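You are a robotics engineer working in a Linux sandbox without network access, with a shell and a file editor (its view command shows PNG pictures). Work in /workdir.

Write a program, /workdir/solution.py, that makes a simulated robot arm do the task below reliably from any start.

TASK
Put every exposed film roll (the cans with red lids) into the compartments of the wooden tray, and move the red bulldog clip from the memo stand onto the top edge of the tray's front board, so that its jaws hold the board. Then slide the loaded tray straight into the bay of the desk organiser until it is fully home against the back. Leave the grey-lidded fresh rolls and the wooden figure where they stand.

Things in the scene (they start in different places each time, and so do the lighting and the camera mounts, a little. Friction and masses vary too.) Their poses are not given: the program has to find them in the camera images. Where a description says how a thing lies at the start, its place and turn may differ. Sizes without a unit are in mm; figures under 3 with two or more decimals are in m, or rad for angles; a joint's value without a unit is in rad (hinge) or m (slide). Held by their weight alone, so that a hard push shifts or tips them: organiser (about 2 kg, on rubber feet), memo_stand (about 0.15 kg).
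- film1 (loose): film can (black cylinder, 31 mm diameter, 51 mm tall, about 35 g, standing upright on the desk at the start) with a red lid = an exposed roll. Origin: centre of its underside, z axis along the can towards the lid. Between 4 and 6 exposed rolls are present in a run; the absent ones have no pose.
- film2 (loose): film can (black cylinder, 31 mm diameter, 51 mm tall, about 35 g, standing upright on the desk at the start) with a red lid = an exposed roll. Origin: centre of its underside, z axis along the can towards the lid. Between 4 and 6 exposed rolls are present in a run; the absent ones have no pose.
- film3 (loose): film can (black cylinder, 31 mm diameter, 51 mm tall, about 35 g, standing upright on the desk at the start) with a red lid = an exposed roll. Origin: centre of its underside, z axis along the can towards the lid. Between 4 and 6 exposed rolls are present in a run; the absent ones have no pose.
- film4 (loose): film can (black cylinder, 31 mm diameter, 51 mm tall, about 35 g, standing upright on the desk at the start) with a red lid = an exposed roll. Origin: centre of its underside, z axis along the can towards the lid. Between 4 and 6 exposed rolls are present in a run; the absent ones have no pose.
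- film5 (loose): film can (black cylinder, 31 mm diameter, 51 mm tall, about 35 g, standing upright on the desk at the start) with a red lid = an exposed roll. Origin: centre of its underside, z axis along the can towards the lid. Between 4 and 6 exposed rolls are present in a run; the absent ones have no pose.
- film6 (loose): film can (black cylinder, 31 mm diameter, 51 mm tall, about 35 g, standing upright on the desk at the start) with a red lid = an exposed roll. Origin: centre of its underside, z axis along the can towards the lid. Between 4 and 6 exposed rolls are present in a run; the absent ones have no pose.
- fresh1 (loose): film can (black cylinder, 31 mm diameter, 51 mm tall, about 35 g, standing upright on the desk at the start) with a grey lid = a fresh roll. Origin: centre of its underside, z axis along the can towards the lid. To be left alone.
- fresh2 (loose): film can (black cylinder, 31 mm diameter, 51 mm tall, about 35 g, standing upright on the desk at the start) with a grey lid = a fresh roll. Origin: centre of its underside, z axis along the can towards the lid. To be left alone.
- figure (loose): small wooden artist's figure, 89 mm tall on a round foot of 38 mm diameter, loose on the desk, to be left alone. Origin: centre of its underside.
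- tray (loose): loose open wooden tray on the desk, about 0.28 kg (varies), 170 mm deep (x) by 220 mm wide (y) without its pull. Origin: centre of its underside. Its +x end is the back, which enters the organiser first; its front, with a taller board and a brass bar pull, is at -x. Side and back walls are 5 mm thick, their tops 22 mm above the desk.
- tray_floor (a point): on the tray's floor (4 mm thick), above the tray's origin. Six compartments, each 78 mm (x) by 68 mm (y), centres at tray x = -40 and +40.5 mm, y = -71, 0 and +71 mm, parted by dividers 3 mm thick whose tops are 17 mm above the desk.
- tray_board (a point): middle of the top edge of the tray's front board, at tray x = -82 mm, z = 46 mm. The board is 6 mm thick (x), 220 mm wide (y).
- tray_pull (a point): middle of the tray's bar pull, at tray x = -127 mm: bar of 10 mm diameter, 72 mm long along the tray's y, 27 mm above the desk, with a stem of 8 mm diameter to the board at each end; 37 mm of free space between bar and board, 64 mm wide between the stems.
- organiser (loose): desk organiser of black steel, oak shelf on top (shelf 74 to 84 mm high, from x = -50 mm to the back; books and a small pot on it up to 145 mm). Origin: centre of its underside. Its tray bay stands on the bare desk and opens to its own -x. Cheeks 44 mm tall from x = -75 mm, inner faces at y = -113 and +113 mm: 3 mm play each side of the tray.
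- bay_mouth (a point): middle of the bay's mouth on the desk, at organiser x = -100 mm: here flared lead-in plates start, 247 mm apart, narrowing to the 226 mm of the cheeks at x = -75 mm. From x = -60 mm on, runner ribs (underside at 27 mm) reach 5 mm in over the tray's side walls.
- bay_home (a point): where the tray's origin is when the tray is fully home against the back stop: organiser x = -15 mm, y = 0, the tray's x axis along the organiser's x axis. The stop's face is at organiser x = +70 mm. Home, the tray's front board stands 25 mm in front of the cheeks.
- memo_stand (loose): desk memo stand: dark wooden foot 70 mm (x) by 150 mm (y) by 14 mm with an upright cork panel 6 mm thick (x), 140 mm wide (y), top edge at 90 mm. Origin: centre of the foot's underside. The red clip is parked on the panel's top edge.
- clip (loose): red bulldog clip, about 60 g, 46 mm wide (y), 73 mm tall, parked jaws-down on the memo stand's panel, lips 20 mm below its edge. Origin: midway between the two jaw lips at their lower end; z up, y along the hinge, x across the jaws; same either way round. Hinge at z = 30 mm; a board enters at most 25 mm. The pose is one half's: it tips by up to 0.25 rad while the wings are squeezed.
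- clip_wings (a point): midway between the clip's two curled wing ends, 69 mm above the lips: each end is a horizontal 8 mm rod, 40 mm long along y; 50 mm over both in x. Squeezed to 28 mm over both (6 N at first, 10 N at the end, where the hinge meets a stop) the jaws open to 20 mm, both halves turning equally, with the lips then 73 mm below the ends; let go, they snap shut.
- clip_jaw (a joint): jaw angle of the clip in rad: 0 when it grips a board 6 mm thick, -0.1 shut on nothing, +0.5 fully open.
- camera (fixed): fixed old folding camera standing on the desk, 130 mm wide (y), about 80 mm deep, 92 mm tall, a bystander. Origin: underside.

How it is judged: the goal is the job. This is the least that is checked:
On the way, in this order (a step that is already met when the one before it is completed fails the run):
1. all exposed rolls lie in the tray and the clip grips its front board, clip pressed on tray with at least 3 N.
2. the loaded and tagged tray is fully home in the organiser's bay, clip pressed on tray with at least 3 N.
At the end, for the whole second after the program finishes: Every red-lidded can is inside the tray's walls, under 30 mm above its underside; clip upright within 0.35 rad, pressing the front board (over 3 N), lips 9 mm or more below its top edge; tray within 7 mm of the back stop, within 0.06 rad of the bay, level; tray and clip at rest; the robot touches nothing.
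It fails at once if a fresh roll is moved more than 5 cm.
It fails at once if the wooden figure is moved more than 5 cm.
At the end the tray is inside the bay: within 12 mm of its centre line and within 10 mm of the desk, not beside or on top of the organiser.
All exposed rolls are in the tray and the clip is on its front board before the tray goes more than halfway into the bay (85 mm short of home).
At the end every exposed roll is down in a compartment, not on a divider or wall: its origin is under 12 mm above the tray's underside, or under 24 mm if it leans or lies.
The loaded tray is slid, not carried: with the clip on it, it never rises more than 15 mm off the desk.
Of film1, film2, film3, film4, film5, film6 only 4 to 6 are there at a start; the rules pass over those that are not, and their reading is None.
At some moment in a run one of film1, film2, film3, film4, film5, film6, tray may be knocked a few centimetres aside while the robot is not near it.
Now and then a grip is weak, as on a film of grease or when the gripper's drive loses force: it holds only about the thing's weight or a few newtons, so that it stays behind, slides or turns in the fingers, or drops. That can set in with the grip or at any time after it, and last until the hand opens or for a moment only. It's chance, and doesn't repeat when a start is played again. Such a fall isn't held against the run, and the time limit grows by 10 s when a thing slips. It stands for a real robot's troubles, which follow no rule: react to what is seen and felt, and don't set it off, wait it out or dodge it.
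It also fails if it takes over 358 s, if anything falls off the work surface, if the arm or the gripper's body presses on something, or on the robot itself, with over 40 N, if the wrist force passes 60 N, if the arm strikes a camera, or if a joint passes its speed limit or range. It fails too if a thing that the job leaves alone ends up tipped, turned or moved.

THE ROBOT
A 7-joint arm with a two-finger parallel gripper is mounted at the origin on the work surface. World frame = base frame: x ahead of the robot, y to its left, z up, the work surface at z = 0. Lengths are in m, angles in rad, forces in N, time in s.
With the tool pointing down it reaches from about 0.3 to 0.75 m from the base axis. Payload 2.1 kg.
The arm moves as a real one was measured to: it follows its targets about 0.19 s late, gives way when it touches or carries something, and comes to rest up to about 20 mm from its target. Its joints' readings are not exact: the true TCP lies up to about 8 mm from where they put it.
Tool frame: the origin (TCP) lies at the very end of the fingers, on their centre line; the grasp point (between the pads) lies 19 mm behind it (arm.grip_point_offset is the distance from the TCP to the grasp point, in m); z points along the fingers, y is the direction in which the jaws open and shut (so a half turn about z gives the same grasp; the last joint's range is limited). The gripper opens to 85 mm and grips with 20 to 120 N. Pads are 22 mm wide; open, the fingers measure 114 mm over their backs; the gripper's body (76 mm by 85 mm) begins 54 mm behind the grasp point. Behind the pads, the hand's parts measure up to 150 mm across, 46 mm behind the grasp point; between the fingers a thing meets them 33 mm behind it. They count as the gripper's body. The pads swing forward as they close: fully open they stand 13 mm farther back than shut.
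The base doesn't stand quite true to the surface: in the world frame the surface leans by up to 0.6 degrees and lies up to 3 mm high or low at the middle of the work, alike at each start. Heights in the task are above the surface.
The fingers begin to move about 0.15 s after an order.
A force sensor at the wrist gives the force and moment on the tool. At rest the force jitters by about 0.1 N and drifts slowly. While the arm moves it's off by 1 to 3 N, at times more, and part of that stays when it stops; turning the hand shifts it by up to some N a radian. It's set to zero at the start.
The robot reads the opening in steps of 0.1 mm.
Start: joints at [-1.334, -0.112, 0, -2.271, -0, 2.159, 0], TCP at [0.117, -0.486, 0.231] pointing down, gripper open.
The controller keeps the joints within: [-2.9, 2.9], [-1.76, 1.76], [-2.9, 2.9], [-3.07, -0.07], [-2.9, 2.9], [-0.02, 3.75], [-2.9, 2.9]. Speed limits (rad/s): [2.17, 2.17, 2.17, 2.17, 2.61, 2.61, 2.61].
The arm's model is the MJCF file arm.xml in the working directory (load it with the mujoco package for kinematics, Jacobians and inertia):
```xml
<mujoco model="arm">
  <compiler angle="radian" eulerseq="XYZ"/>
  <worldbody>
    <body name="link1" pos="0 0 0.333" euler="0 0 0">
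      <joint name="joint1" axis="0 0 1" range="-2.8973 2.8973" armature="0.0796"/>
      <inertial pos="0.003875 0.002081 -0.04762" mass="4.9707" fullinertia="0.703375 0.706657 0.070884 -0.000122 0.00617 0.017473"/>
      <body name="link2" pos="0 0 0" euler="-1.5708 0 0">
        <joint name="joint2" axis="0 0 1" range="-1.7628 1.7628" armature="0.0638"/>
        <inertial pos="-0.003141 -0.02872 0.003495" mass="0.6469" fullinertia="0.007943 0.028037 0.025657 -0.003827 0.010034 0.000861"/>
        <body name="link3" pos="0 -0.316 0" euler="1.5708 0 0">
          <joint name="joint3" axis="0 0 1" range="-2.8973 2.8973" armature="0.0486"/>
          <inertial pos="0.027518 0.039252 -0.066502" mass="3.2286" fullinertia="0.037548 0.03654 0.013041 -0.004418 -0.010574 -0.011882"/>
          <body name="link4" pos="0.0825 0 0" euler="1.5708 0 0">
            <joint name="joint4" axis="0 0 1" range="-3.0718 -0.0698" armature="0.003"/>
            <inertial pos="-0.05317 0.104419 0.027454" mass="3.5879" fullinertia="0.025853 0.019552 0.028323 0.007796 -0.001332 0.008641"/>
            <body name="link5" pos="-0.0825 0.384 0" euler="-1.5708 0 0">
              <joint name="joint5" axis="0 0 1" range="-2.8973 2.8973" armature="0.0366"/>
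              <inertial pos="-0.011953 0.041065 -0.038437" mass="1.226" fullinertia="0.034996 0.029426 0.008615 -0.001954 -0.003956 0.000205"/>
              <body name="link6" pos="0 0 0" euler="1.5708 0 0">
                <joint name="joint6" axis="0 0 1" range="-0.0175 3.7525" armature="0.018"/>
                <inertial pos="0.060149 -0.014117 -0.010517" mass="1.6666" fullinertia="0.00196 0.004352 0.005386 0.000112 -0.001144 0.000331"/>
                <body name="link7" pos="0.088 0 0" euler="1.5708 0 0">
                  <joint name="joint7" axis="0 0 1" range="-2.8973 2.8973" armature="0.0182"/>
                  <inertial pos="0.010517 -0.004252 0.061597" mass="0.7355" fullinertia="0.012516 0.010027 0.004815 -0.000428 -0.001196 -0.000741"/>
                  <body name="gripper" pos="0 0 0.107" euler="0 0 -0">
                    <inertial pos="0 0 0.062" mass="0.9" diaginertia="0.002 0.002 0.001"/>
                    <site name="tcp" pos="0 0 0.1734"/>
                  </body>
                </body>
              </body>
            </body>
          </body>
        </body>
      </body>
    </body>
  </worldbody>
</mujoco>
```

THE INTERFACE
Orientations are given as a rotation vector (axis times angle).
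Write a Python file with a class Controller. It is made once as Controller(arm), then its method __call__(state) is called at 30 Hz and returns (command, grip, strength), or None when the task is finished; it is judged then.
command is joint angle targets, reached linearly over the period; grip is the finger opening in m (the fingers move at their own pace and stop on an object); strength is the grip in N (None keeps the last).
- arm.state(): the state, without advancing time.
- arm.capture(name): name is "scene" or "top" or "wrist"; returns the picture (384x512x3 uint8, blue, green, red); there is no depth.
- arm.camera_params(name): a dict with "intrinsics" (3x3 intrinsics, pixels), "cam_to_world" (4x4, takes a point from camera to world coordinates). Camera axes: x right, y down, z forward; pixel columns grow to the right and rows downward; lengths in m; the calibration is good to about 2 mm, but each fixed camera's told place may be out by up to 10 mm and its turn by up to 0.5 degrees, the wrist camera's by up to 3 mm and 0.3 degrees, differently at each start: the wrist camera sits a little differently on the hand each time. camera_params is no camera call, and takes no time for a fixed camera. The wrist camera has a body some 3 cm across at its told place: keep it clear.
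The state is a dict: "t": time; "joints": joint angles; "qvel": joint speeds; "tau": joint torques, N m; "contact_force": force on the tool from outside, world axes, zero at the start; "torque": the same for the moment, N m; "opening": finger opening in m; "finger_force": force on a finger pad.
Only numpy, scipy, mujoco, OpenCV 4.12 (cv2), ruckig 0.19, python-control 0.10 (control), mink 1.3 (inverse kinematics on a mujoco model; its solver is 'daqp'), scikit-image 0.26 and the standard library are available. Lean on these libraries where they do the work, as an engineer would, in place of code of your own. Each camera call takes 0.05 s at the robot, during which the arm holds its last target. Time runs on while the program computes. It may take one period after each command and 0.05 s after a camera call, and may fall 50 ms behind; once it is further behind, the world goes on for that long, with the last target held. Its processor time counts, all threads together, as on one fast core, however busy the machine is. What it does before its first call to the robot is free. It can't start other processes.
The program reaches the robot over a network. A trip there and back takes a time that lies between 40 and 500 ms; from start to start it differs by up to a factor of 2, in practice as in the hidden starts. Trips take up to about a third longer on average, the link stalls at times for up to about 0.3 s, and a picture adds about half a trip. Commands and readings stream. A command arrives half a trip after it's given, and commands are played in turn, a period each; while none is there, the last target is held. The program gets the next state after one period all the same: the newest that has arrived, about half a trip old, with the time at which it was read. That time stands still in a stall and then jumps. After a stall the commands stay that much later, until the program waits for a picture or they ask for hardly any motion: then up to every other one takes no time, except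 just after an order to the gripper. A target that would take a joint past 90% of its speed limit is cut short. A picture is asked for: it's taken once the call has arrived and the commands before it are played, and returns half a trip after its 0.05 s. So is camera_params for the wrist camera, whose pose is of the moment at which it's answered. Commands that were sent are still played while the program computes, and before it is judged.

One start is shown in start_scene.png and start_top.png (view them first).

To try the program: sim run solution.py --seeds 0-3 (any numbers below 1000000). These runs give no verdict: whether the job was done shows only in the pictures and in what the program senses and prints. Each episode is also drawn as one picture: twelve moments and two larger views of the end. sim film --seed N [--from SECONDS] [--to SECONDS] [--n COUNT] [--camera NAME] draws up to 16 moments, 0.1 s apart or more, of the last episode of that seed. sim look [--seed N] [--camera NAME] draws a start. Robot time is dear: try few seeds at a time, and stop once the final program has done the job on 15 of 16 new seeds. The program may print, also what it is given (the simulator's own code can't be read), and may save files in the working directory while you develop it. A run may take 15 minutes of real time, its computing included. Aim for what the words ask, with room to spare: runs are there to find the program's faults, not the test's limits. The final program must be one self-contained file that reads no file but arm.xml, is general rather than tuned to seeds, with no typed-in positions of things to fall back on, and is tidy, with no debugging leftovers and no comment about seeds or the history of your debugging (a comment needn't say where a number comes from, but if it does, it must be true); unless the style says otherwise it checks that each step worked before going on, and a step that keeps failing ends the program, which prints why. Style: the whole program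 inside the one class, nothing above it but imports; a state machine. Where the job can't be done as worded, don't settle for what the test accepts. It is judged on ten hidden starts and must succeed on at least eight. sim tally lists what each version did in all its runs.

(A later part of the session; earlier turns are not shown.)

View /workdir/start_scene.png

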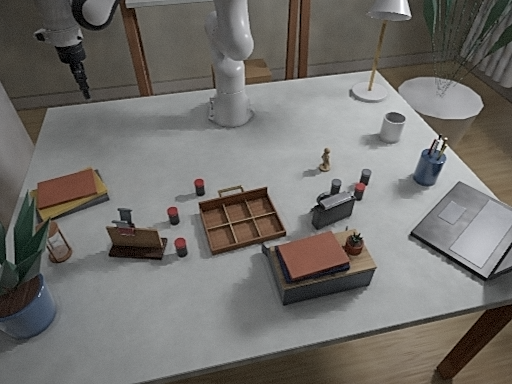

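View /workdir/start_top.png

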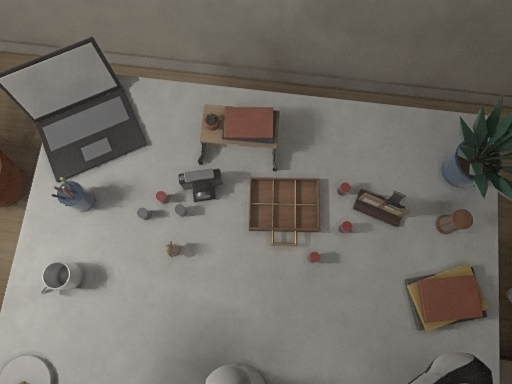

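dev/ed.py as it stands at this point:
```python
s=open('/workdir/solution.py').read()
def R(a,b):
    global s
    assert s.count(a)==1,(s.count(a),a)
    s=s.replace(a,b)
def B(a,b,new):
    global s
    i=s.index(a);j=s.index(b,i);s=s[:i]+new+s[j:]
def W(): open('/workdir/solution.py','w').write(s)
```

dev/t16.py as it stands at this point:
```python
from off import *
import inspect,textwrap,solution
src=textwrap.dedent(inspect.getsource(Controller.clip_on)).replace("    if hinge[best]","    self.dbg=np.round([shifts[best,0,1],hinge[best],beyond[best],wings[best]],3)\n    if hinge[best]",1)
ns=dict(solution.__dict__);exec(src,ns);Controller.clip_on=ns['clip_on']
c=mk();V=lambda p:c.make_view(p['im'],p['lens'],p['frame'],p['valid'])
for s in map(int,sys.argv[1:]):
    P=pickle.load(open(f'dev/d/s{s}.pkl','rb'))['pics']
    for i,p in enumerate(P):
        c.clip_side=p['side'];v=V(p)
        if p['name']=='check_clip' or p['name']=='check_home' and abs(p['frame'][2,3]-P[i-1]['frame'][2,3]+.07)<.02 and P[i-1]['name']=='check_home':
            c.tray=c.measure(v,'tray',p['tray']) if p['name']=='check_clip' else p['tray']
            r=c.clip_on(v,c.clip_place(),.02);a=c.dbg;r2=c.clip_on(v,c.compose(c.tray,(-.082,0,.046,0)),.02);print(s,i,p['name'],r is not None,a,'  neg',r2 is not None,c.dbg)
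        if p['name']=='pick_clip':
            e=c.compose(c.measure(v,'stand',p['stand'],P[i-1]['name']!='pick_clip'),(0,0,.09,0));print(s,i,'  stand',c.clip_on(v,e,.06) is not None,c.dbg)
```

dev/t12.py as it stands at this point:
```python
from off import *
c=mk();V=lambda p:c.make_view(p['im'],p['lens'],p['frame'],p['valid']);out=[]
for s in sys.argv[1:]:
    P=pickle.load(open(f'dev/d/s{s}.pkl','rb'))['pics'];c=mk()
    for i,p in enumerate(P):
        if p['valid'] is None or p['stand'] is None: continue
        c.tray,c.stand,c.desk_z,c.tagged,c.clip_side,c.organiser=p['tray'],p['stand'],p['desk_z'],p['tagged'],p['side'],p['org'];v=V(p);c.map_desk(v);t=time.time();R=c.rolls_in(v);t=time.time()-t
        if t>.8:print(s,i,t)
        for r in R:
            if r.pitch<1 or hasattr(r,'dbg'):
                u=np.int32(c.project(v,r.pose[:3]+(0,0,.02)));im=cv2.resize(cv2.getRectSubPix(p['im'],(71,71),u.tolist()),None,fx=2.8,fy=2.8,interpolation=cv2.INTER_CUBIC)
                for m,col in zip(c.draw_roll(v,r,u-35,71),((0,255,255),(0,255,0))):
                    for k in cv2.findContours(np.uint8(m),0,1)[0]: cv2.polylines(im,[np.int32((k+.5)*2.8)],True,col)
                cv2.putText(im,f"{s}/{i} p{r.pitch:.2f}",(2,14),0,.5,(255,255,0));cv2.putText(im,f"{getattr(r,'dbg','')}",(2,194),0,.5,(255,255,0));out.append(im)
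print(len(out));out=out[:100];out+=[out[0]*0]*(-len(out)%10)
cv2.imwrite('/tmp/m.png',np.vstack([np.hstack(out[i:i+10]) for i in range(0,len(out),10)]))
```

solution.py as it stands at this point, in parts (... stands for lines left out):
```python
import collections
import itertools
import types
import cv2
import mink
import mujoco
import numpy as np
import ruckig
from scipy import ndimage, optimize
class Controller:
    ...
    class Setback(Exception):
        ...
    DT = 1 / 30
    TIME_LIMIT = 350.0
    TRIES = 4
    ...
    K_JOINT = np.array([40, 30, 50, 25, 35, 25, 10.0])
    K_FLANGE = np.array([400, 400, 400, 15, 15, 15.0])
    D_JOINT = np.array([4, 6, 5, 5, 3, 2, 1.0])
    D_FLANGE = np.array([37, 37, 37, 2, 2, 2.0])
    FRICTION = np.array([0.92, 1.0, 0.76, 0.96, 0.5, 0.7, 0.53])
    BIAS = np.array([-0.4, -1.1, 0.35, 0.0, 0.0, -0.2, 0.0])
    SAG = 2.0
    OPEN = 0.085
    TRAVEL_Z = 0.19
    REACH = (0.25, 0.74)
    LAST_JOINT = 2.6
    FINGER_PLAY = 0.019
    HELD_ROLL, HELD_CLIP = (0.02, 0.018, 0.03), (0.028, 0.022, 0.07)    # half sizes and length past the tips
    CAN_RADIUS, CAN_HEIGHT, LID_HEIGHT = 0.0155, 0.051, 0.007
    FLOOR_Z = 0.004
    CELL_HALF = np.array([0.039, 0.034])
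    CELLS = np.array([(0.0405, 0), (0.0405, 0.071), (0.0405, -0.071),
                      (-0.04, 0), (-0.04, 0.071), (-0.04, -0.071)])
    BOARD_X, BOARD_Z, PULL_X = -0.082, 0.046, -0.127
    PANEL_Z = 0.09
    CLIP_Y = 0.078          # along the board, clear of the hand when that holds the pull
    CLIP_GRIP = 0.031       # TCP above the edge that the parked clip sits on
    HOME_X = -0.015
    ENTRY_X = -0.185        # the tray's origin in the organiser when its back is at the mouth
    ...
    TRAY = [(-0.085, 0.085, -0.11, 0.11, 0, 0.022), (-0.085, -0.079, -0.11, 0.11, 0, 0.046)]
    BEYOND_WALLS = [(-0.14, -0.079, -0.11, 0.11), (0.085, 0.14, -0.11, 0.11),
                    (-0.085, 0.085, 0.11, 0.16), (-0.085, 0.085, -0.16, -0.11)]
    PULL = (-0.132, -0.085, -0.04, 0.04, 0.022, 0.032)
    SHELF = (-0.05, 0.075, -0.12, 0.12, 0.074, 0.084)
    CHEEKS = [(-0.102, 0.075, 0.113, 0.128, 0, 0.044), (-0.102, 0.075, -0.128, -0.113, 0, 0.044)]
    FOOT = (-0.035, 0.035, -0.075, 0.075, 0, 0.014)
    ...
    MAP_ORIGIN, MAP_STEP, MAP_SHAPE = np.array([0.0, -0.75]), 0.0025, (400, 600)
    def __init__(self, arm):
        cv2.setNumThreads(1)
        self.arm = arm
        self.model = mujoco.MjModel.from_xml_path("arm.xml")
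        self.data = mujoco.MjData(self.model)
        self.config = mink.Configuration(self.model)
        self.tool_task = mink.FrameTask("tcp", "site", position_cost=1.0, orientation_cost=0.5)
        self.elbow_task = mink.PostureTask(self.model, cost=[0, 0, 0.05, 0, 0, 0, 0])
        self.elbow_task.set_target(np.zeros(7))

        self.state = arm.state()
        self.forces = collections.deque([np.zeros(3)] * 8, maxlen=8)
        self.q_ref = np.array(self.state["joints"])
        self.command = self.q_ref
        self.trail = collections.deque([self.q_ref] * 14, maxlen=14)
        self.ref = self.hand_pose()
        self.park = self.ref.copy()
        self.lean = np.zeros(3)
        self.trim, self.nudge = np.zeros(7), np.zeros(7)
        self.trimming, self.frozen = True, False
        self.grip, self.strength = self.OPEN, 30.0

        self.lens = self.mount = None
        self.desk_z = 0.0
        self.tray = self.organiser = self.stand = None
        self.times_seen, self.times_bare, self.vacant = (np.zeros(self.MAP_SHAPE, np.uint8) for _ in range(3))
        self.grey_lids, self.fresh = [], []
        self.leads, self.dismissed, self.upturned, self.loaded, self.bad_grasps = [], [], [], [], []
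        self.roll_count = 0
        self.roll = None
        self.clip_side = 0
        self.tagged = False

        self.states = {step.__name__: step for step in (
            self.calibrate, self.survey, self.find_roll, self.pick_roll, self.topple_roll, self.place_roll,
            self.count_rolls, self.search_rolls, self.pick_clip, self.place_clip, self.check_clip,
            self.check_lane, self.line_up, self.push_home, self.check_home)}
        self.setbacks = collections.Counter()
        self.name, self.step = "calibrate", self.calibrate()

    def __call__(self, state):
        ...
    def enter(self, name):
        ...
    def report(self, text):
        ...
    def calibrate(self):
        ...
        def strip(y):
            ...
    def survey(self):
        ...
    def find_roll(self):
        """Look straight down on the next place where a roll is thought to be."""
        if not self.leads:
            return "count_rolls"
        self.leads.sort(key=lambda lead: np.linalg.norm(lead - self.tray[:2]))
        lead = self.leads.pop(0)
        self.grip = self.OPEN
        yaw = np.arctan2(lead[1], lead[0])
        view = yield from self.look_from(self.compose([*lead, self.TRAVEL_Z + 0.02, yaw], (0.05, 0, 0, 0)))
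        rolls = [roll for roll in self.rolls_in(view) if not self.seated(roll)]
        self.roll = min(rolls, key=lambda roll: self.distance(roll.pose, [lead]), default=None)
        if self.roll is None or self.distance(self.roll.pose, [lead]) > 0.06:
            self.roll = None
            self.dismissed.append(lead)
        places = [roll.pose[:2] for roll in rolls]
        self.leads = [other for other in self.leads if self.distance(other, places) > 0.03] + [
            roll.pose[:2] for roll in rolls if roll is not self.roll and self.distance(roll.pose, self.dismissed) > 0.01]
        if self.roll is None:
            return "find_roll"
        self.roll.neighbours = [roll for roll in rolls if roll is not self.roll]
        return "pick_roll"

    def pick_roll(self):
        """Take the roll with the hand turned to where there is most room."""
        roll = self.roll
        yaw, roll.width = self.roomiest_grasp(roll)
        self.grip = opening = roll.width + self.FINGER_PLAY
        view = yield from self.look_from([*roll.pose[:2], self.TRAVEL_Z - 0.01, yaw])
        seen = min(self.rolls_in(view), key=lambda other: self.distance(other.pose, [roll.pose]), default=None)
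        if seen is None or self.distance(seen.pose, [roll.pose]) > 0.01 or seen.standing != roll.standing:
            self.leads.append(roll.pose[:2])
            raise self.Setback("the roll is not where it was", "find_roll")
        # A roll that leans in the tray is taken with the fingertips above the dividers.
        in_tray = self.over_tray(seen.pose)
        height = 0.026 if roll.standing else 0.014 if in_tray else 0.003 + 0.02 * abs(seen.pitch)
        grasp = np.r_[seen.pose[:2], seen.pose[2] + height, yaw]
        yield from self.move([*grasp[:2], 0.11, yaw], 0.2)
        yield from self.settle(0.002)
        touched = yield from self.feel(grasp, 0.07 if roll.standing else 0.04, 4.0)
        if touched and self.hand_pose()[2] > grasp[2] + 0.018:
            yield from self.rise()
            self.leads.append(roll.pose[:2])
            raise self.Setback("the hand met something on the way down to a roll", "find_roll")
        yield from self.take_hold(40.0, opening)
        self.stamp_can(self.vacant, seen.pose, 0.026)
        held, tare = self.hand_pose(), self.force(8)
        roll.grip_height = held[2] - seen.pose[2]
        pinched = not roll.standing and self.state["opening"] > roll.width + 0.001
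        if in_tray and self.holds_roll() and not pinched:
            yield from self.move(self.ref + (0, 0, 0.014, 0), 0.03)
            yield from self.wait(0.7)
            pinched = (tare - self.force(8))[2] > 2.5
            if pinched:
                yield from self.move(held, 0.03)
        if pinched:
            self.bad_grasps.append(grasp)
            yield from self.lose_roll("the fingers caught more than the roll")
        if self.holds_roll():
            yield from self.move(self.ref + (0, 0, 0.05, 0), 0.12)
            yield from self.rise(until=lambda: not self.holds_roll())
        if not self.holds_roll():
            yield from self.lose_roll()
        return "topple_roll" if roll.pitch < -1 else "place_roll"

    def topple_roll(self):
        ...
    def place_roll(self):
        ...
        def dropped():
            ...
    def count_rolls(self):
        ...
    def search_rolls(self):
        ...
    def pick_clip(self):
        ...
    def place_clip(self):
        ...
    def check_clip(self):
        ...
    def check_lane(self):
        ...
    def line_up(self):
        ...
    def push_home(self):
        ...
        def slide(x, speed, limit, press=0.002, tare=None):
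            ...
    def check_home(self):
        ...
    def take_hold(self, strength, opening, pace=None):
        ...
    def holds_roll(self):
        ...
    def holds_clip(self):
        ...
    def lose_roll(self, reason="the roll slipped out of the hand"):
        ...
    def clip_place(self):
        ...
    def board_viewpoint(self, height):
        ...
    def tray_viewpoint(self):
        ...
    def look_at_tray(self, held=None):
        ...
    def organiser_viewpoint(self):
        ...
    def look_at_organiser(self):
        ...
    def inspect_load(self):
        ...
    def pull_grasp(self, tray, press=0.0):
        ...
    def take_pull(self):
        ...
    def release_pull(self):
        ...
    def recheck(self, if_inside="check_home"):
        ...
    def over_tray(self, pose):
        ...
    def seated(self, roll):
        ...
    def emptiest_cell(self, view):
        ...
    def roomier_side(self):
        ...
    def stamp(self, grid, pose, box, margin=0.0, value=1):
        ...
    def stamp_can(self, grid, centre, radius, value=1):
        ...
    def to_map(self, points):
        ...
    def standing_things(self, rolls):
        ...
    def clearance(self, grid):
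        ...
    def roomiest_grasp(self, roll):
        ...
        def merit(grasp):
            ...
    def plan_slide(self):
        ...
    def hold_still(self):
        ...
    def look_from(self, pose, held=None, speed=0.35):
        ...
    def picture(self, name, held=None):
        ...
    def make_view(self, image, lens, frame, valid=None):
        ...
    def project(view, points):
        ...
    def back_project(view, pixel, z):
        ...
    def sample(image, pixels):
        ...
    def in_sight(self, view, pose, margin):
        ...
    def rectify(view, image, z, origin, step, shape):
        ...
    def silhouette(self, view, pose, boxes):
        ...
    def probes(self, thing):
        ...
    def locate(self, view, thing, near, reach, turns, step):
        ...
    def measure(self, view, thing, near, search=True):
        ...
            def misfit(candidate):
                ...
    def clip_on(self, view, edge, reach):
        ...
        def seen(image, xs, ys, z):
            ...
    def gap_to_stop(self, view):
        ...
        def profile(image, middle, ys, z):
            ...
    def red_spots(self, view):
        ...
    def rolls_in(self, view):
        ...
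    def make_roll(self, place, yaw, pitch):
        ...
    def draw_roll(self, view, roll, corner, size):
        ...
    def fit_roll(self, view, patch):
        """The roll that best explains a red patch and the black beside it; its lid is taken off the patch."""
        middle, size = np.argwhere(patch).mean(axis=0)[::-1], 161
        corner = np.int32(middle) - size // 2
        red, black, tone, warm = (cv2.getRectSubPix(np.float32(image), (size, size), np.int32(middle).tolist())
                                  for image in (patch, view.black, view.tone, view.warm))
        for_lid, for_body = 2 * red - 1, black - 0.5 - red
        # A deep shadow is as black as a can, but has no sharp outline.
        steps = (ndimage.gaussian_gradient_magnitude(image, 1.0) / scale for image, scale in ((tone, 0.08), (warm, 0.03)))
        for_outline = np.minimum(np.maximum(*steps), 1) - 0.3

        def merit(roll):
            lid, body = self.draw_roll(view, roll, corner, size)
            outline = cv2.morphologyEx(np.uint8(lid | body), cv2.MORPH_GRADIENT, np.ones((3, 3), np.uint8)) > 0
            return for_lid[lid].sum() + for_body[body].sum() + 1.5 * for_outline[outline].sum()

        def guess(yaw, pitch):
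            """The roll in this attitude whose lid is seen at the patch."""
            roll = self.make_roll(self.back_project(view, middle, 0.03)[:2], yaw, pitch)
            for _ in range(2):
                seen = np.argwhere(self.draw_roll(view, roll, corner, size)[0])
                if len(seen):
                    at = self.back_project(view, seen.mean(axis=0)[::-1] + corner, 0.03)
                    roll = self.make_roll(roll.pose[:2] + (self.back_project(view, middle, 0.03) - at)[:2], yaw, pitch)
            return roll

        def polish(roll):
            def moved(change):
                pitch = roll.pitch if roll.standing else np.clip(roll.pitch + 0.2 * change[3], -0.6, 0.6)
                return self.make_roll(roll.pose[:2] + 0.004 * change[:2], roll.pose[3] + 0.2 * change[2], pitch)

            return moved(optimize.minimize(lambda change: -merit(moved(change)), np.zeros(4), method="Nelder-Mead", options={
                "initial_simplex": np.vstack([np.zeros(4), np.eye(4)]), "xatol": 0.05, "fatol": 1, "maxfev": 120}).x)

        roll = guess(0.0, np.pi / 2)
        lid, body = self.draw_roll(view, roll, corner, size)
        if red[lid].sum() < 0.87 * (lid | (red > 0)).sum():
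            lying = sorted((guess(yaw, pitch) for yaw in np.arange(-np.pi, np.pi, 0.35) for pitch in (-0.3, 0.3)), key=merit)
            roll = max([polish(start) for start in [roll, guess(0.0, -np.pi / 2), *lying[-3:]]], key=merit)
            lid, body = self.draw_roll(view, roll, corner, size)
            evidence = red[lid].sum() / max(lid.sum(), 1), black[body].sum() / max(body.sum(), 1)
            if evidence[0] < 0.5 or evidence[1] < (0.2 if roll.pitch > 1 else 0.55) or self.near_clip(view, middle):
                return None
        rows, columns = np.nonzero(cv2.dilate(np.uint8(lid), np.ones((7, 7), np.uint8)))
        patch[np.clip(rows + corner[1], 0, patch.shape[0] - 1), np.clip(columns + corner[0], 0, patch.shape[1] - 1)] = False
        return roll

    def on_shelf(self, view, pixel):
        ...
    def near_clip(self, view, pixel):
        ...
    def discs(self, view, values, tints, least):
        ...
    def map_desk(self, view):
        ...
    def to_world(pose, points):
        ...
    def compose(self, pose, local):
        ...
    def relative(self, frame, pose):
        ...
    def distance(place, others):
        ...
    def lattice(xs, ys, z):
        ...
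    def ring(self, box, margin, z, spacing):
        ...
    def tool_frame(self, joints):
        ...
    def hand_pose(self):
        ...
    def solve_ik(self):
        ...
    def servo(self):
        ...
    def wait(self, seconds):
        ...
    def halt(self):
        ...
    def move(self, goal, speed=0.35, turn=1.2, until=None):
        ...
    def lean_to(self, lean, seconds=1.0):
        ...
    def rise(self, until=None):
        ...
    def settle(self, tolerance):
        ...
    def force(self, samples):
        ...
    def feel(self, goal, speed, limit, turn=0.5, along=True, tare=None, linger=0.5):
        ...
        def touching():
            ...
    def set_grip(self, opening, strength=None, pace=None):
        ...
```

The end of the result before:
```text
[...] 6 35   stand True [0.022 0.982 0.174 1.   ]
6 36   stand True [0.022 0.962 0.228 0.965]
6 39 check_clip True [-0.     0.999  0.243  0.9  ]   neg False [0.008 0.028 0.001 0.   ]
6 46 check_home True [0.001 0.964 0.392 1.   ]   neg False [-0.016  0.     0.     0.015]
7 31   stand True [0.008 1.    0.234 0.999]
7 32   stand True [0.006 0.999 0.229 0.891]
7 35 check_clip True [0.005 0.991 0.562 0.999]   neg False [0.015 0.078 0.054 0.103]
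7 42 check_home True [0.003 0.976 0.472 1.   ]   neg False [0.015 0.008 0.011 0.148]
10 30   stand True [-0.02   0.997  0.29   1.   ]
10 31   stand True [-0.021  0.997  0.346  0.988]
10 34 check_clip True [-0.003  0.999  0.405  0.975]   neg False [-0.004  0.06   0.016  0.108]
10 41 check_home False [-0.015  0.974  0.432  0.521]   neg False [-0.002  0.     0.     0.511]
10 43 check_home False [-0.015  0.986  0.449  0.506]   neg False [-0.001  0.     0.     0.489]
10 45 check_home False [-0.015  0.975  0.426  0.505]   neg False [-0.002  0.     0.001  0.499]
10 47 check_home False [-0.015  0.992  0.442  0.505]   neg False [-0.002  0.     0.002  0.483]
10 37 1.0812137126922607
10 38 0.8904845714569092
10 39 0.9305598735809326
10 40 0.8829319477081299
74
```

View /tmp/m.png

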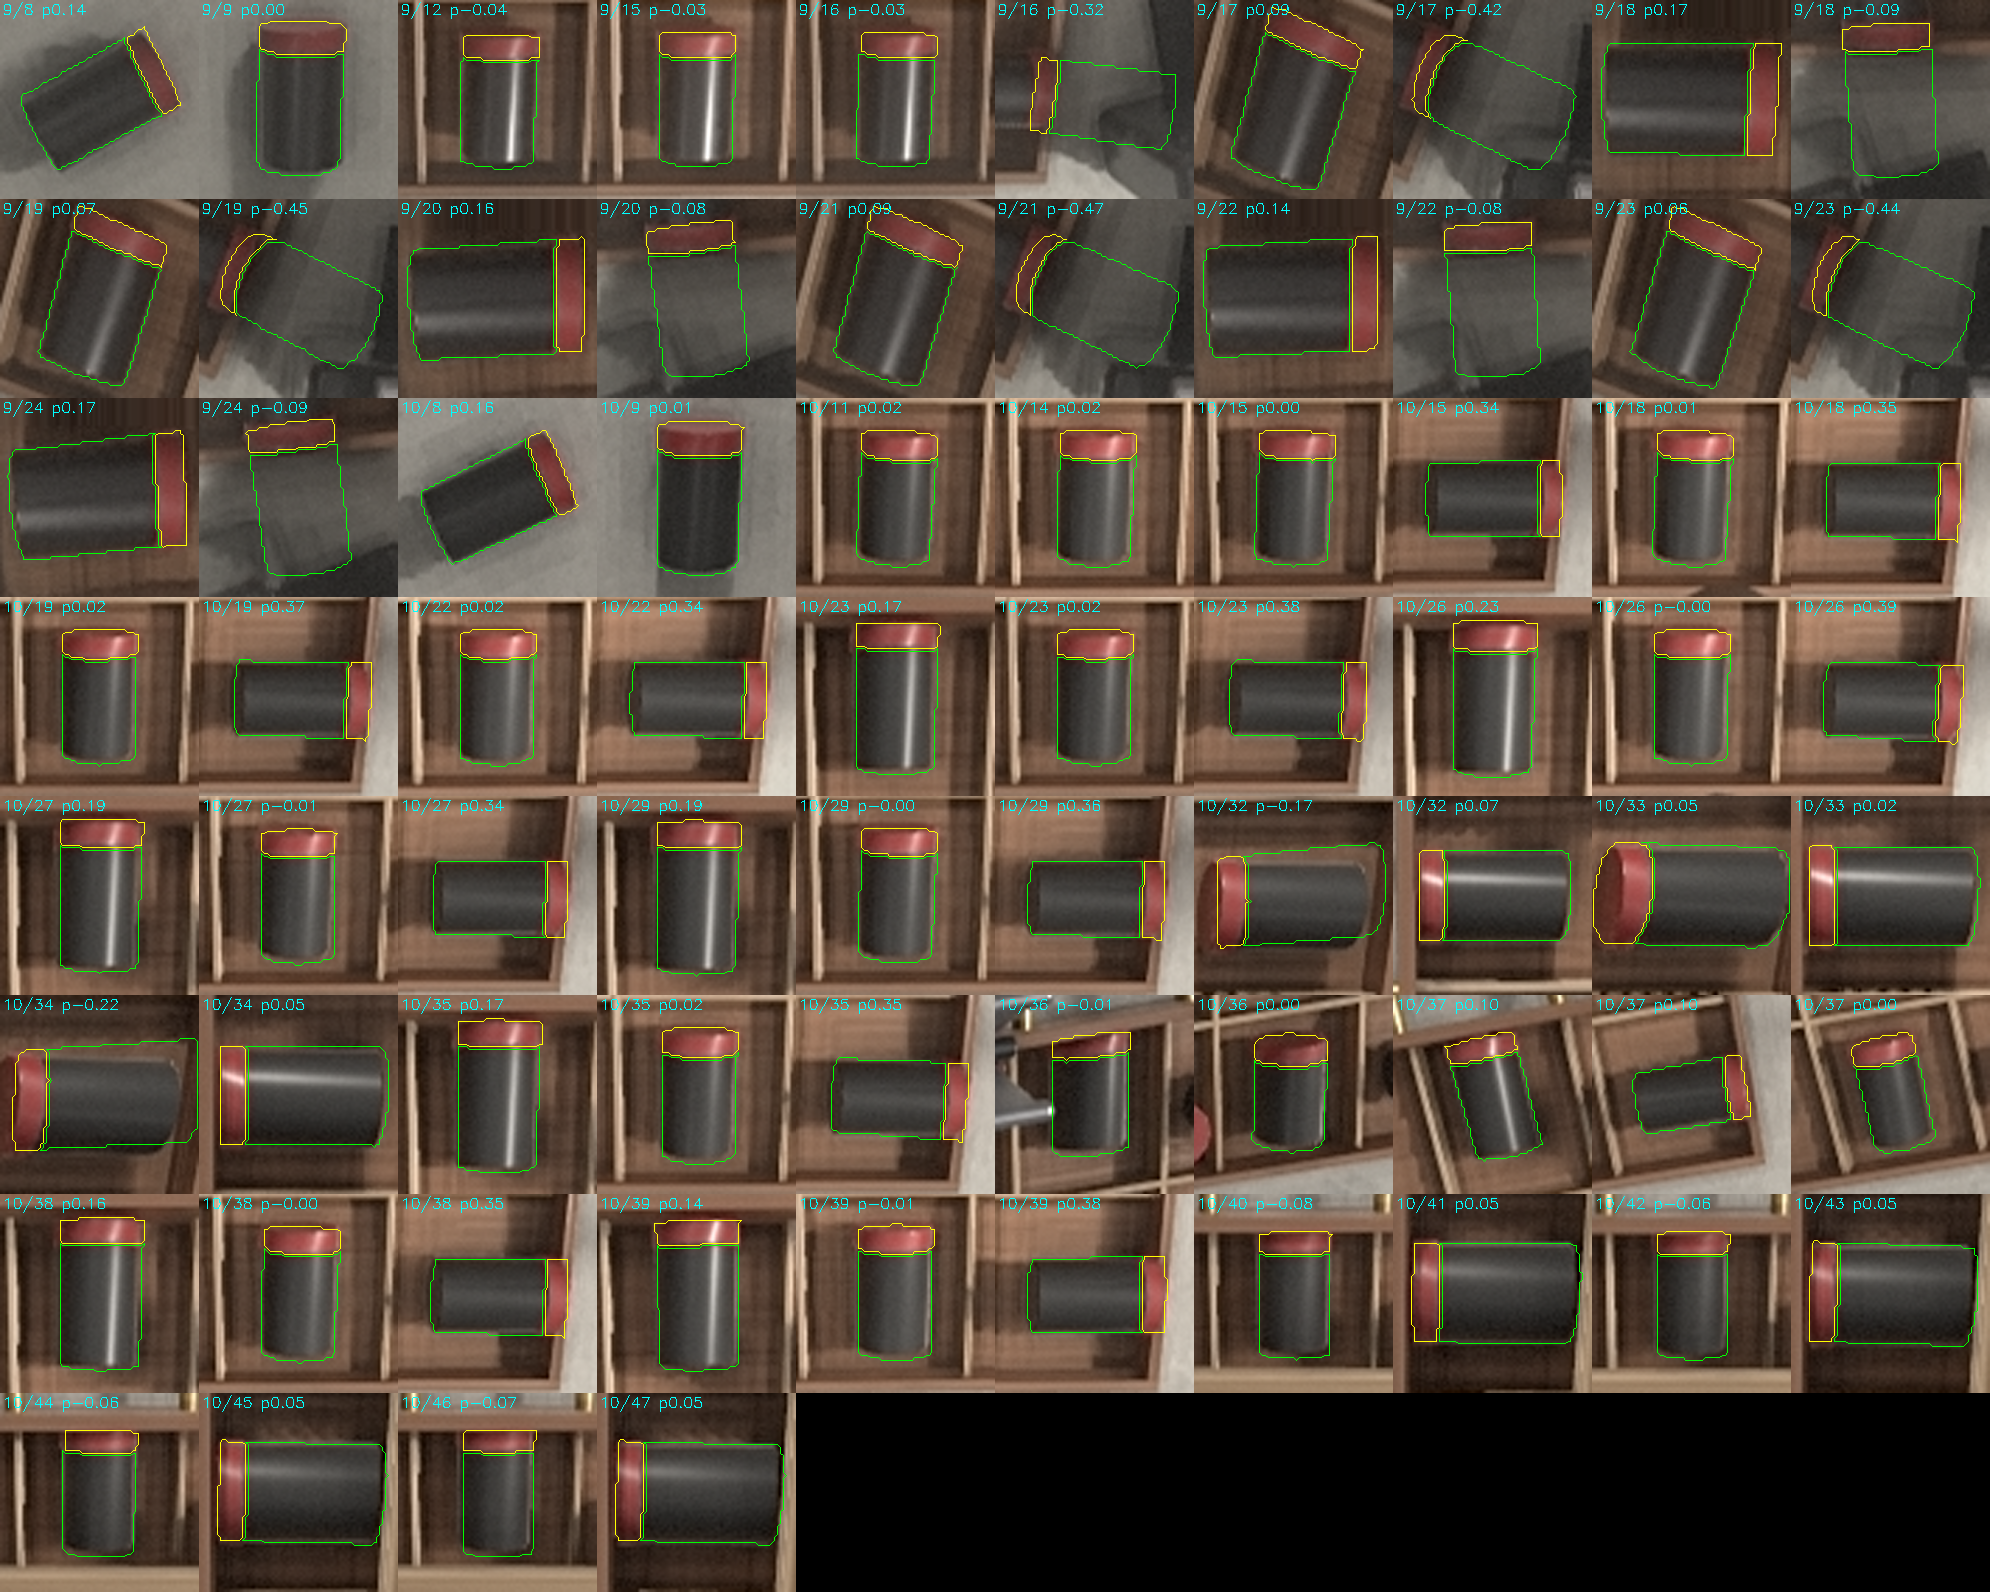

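```bash
cd /workdir && cat > /tmp/e.py <<'EOF'
import sys;sys.path.insert(0,'dev')
from ed import *
R("np.clip((0.13 - warm) / 0.07, 0, 1),\n","np.clip((0.15 - warm) / 0.07, 0, 1),\n")
B("        # A deep shadow is","        def guess(yaw","""        # A deep shadow is as black as a can, but has no sharp outline and goes on beyond it.
        steps = (ndimage.gaussian_gradient_magnitude(image, 1.0) / scale
                 for image, scale in ((tone, 0.08), (warm, 0.025)))
        for_outline = 2.5 * (np.minimum(np.maximum(*steps), 1) - 0.3)

        def merit(roll):
            lid, body = self.draw_roll(view, roll, corner, size)
            whole = np.uint8(lid | body)
            outline = cv2.morphologyEx(whole, cv2.MORPH_GRADIENT, np.ones((3, 3), np.uint8)) > 0
            around = cv2.dilate(whole, np.ones((7, 7), np.uint8)) > whole
            return for_lid[lid].sum() + for_body[body].sum() + for_outline[outline].sum() + (0.2 - black[around]).sum()

""")
R("hinge - 0.5 * beyond + 0.2 * wings","hinge - 0.5 * beyond + 0.5 * wings")
R("if hinge[best] - beyond[best] < 0.3 or hinge[best] < 0.6 or wings[best] < 0.6:","if hinge[best] < 0.6 or wings[best] < 0.6:")
W()
EOF
python /tmp/e.py; python dev/t16.py 1 2 3 4 5 6 7 10; python dev/t12.py 9 20 908 8 905
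```

View /tmp/m.png

```text
1 29   stand True [-0.016  0.879  0.171  1.   ]
1 30   stand True [-0.017  0.89   0.164  0.998]
1 33 check_clip True [0.002 0.902 0.258 0.993]   neg False [-0.016  0.     0.     0.026]
1 42 check_home True [-0.017  0.985  0.489  1.   ]   neg False [-0.017  0.018  0.026  0.048]
2 28   stand True [-0.004  1.     0.274  1.   ]
2 29   stand True [-0.004  0.995  0.231  0.96 ]
2 32 check_clip True [0.003 0.997 0.298 0.992]   neg False [-0.016  0.     0.     0.086]
3 28   stand True [0.015 0.988 0.22  1.   ]
3 29   stand True [0.014 0.974 0.237 0.986]
3 32 check_clip True [-0.003  1.     0.331  1.   ]   neg False [0.016 0.    0.    0.146]
4 34   stand True [-0.017  1.     0.412  0.998]
4 35   stand True [-0.02   1.     0.391  1.   ]
4 38 check_clip True [-0.003  1.     0.369  0.982]   neg False [0.017 0.086 0.06  0.038]
5 29   stand True [0.012 0.993 0.118 1.   ]
5 30   stand True [0.013 0.999 0.156 0.9  ]
5 33 check_clip True [-0.005  0.997  0.414  1.   ]   neg False [0.004 0.224 0.092 0.   ]
5 40 check_home True [0.004 0.984 0.58  1.   ]   neg False [0.018 0.055 0.076 0.157]
6 35   stand True [0.022 0.982 0.174 1.   ]
6 36   stand True [0.024 0.956 0.241 0.998]
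6 39 check_clip True [0.002 0.985 0.276 0.986]   neg False [0.008 0.028 0.001 0.   ]
6 46 check_home True [0.001 0.964 0.392 1.   ]   neg False [-0.016  0.     0.     0.015]
7 31   stand True [0.008 1.    0.234 0.999]
7 32   stand True [0.006 0.999 0.229 0.891]
7 35 check_clip True [0.005 0.991 0.562 0.999]   neg False [0.015 0.078 0.054 0.103]
7 42 check_home True [0.003 0.976 0.472 1.   ]   neg False [0.015 0.008 0.011 0.148]
10 30   stand True [-0.02   0.997  0.29   1.   ]
10 31   stand True [-0.021  0.997  0.346  0.988]
10 34 check_clip True [-0.001  1.     0.417  0.994]   neg False [0.016 0.044 0.04  0.18 ]
10 41 check_home True [0.    0.874 0.524 0.99 ]   neg False [-0.002  0.     0.     0.511]
10 43 check_home True [0.002 0.88  0.48  0.987]   neg False [-0.001  0.     0.     0.489]
10 45 check_home True [0.002 0.867 0.473 0.995]   neg False [-0.002  0.     0.001  0.499]
10 47 check_home True [0.002 0.884 0.486 0.999]   neg False [-0.002  0.     0.002  0.483]
908 7 0.9469890594482422
908 19 1.1940841674804688
908 32 0.8481535911560059
50
```

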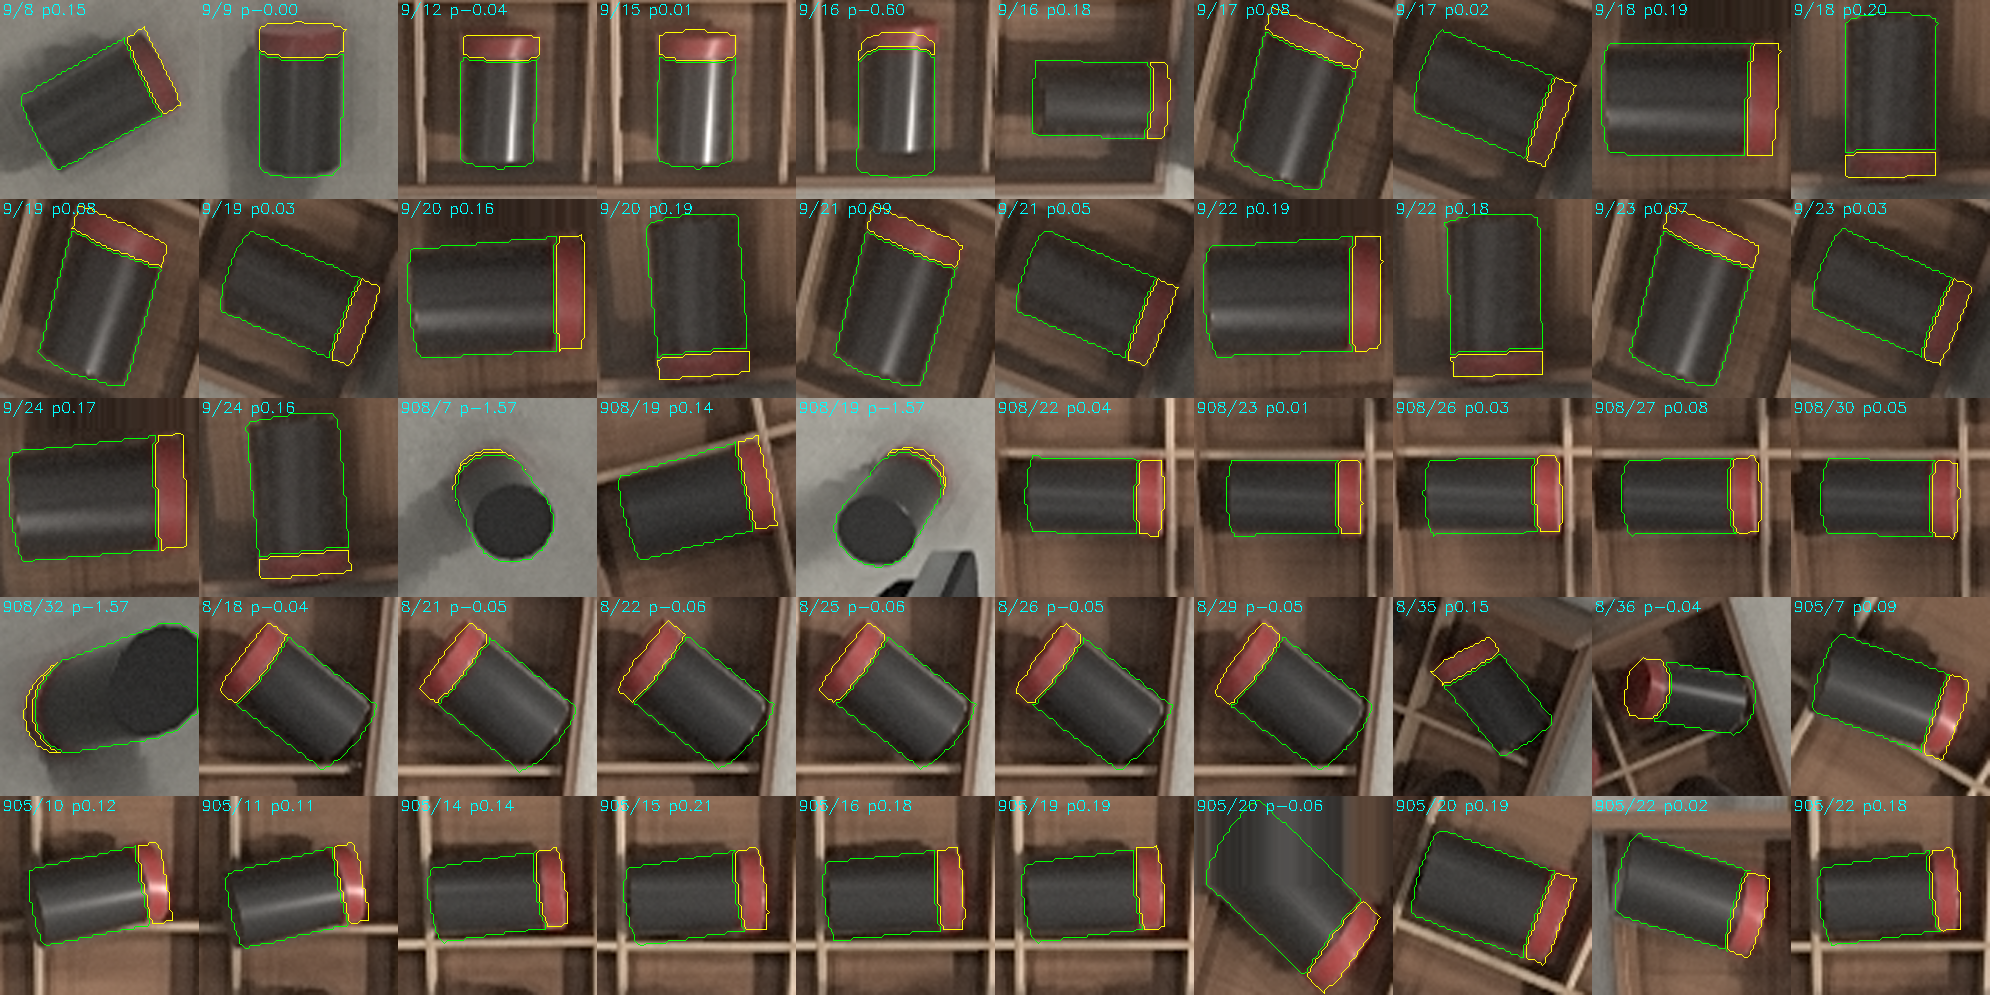

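```bash
cd /workdir && cat > /tmp/e.py <<'EOF'
import sys;sys.path.insert(0,'dev')
from ed import *
R("for_outline = 2.5 *","for_outline = 1.5 *")
R("for pitch in (-0.3, 0.3)), key=merit)","for pitch in (-0.3, 0, 0.3)), key=merit)")
R("""            self.leads.append(roll.pose[:2])
            raise self.Setback("the roll is not where it was", "find_roll")
""","""            # What twice fails to look like a roll from closer up is taken to be something else.
            again = self.distance(roll.pose, self.doubts) < 0.025
            (self.dismissed if again else self.leads).append(roll.pose[:2])
            self.doubts.append(roll.pose)
            raise self.Setback("the roll is not where it was", "find_roll")
""")
R("""        self.leads, self.dismissed, self.upturned, self.loaded, self.bad_grasps = [], [], [], [], []
""","""        self.leads, self.doubts, self.dismissed = [], [], []
        self.upturned, self.loaded, self.bad_grasps = [], [], []
""")
R("""        self.leads = [other for other in self.leads if self.distance(other, places) > 0.03] + [
            roll.pose[:2] for roll in rolls if roll is not self.roll and self.distance(roll.pose, self.dismissed) > 0.01]
""","""        self.leads = [other for other in self.leads if self.distance(other, places) > 0.03]
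        self.leads += [roll.pose[:2] for roll in rolls
                       if roll is not self.roll and self.distance(roll.pose, self.dismissed) > 0.025]
""")
W()
EOF
python /tmp/e.py; sed -e 's/if r.pitch<1 or hasattr(r,.dbg.):/if r.pitch<-.15 or .45<r.pitch<1 or (r.pitch<1 and s in "0 1 2 3 4 20".split()) or (c.over_tray(r.pose) and not c.seated(r)):/' dev/t12.py > dev/t17.py; time python dev/t17.py 0 1 2 3 4 5 6 7 8 9 10 20 905 907 908 | tail -1
```

View /tmp/m.png

```text
41

real	2m51.797s
user	2m51.104s
sys	0m0.729s
```

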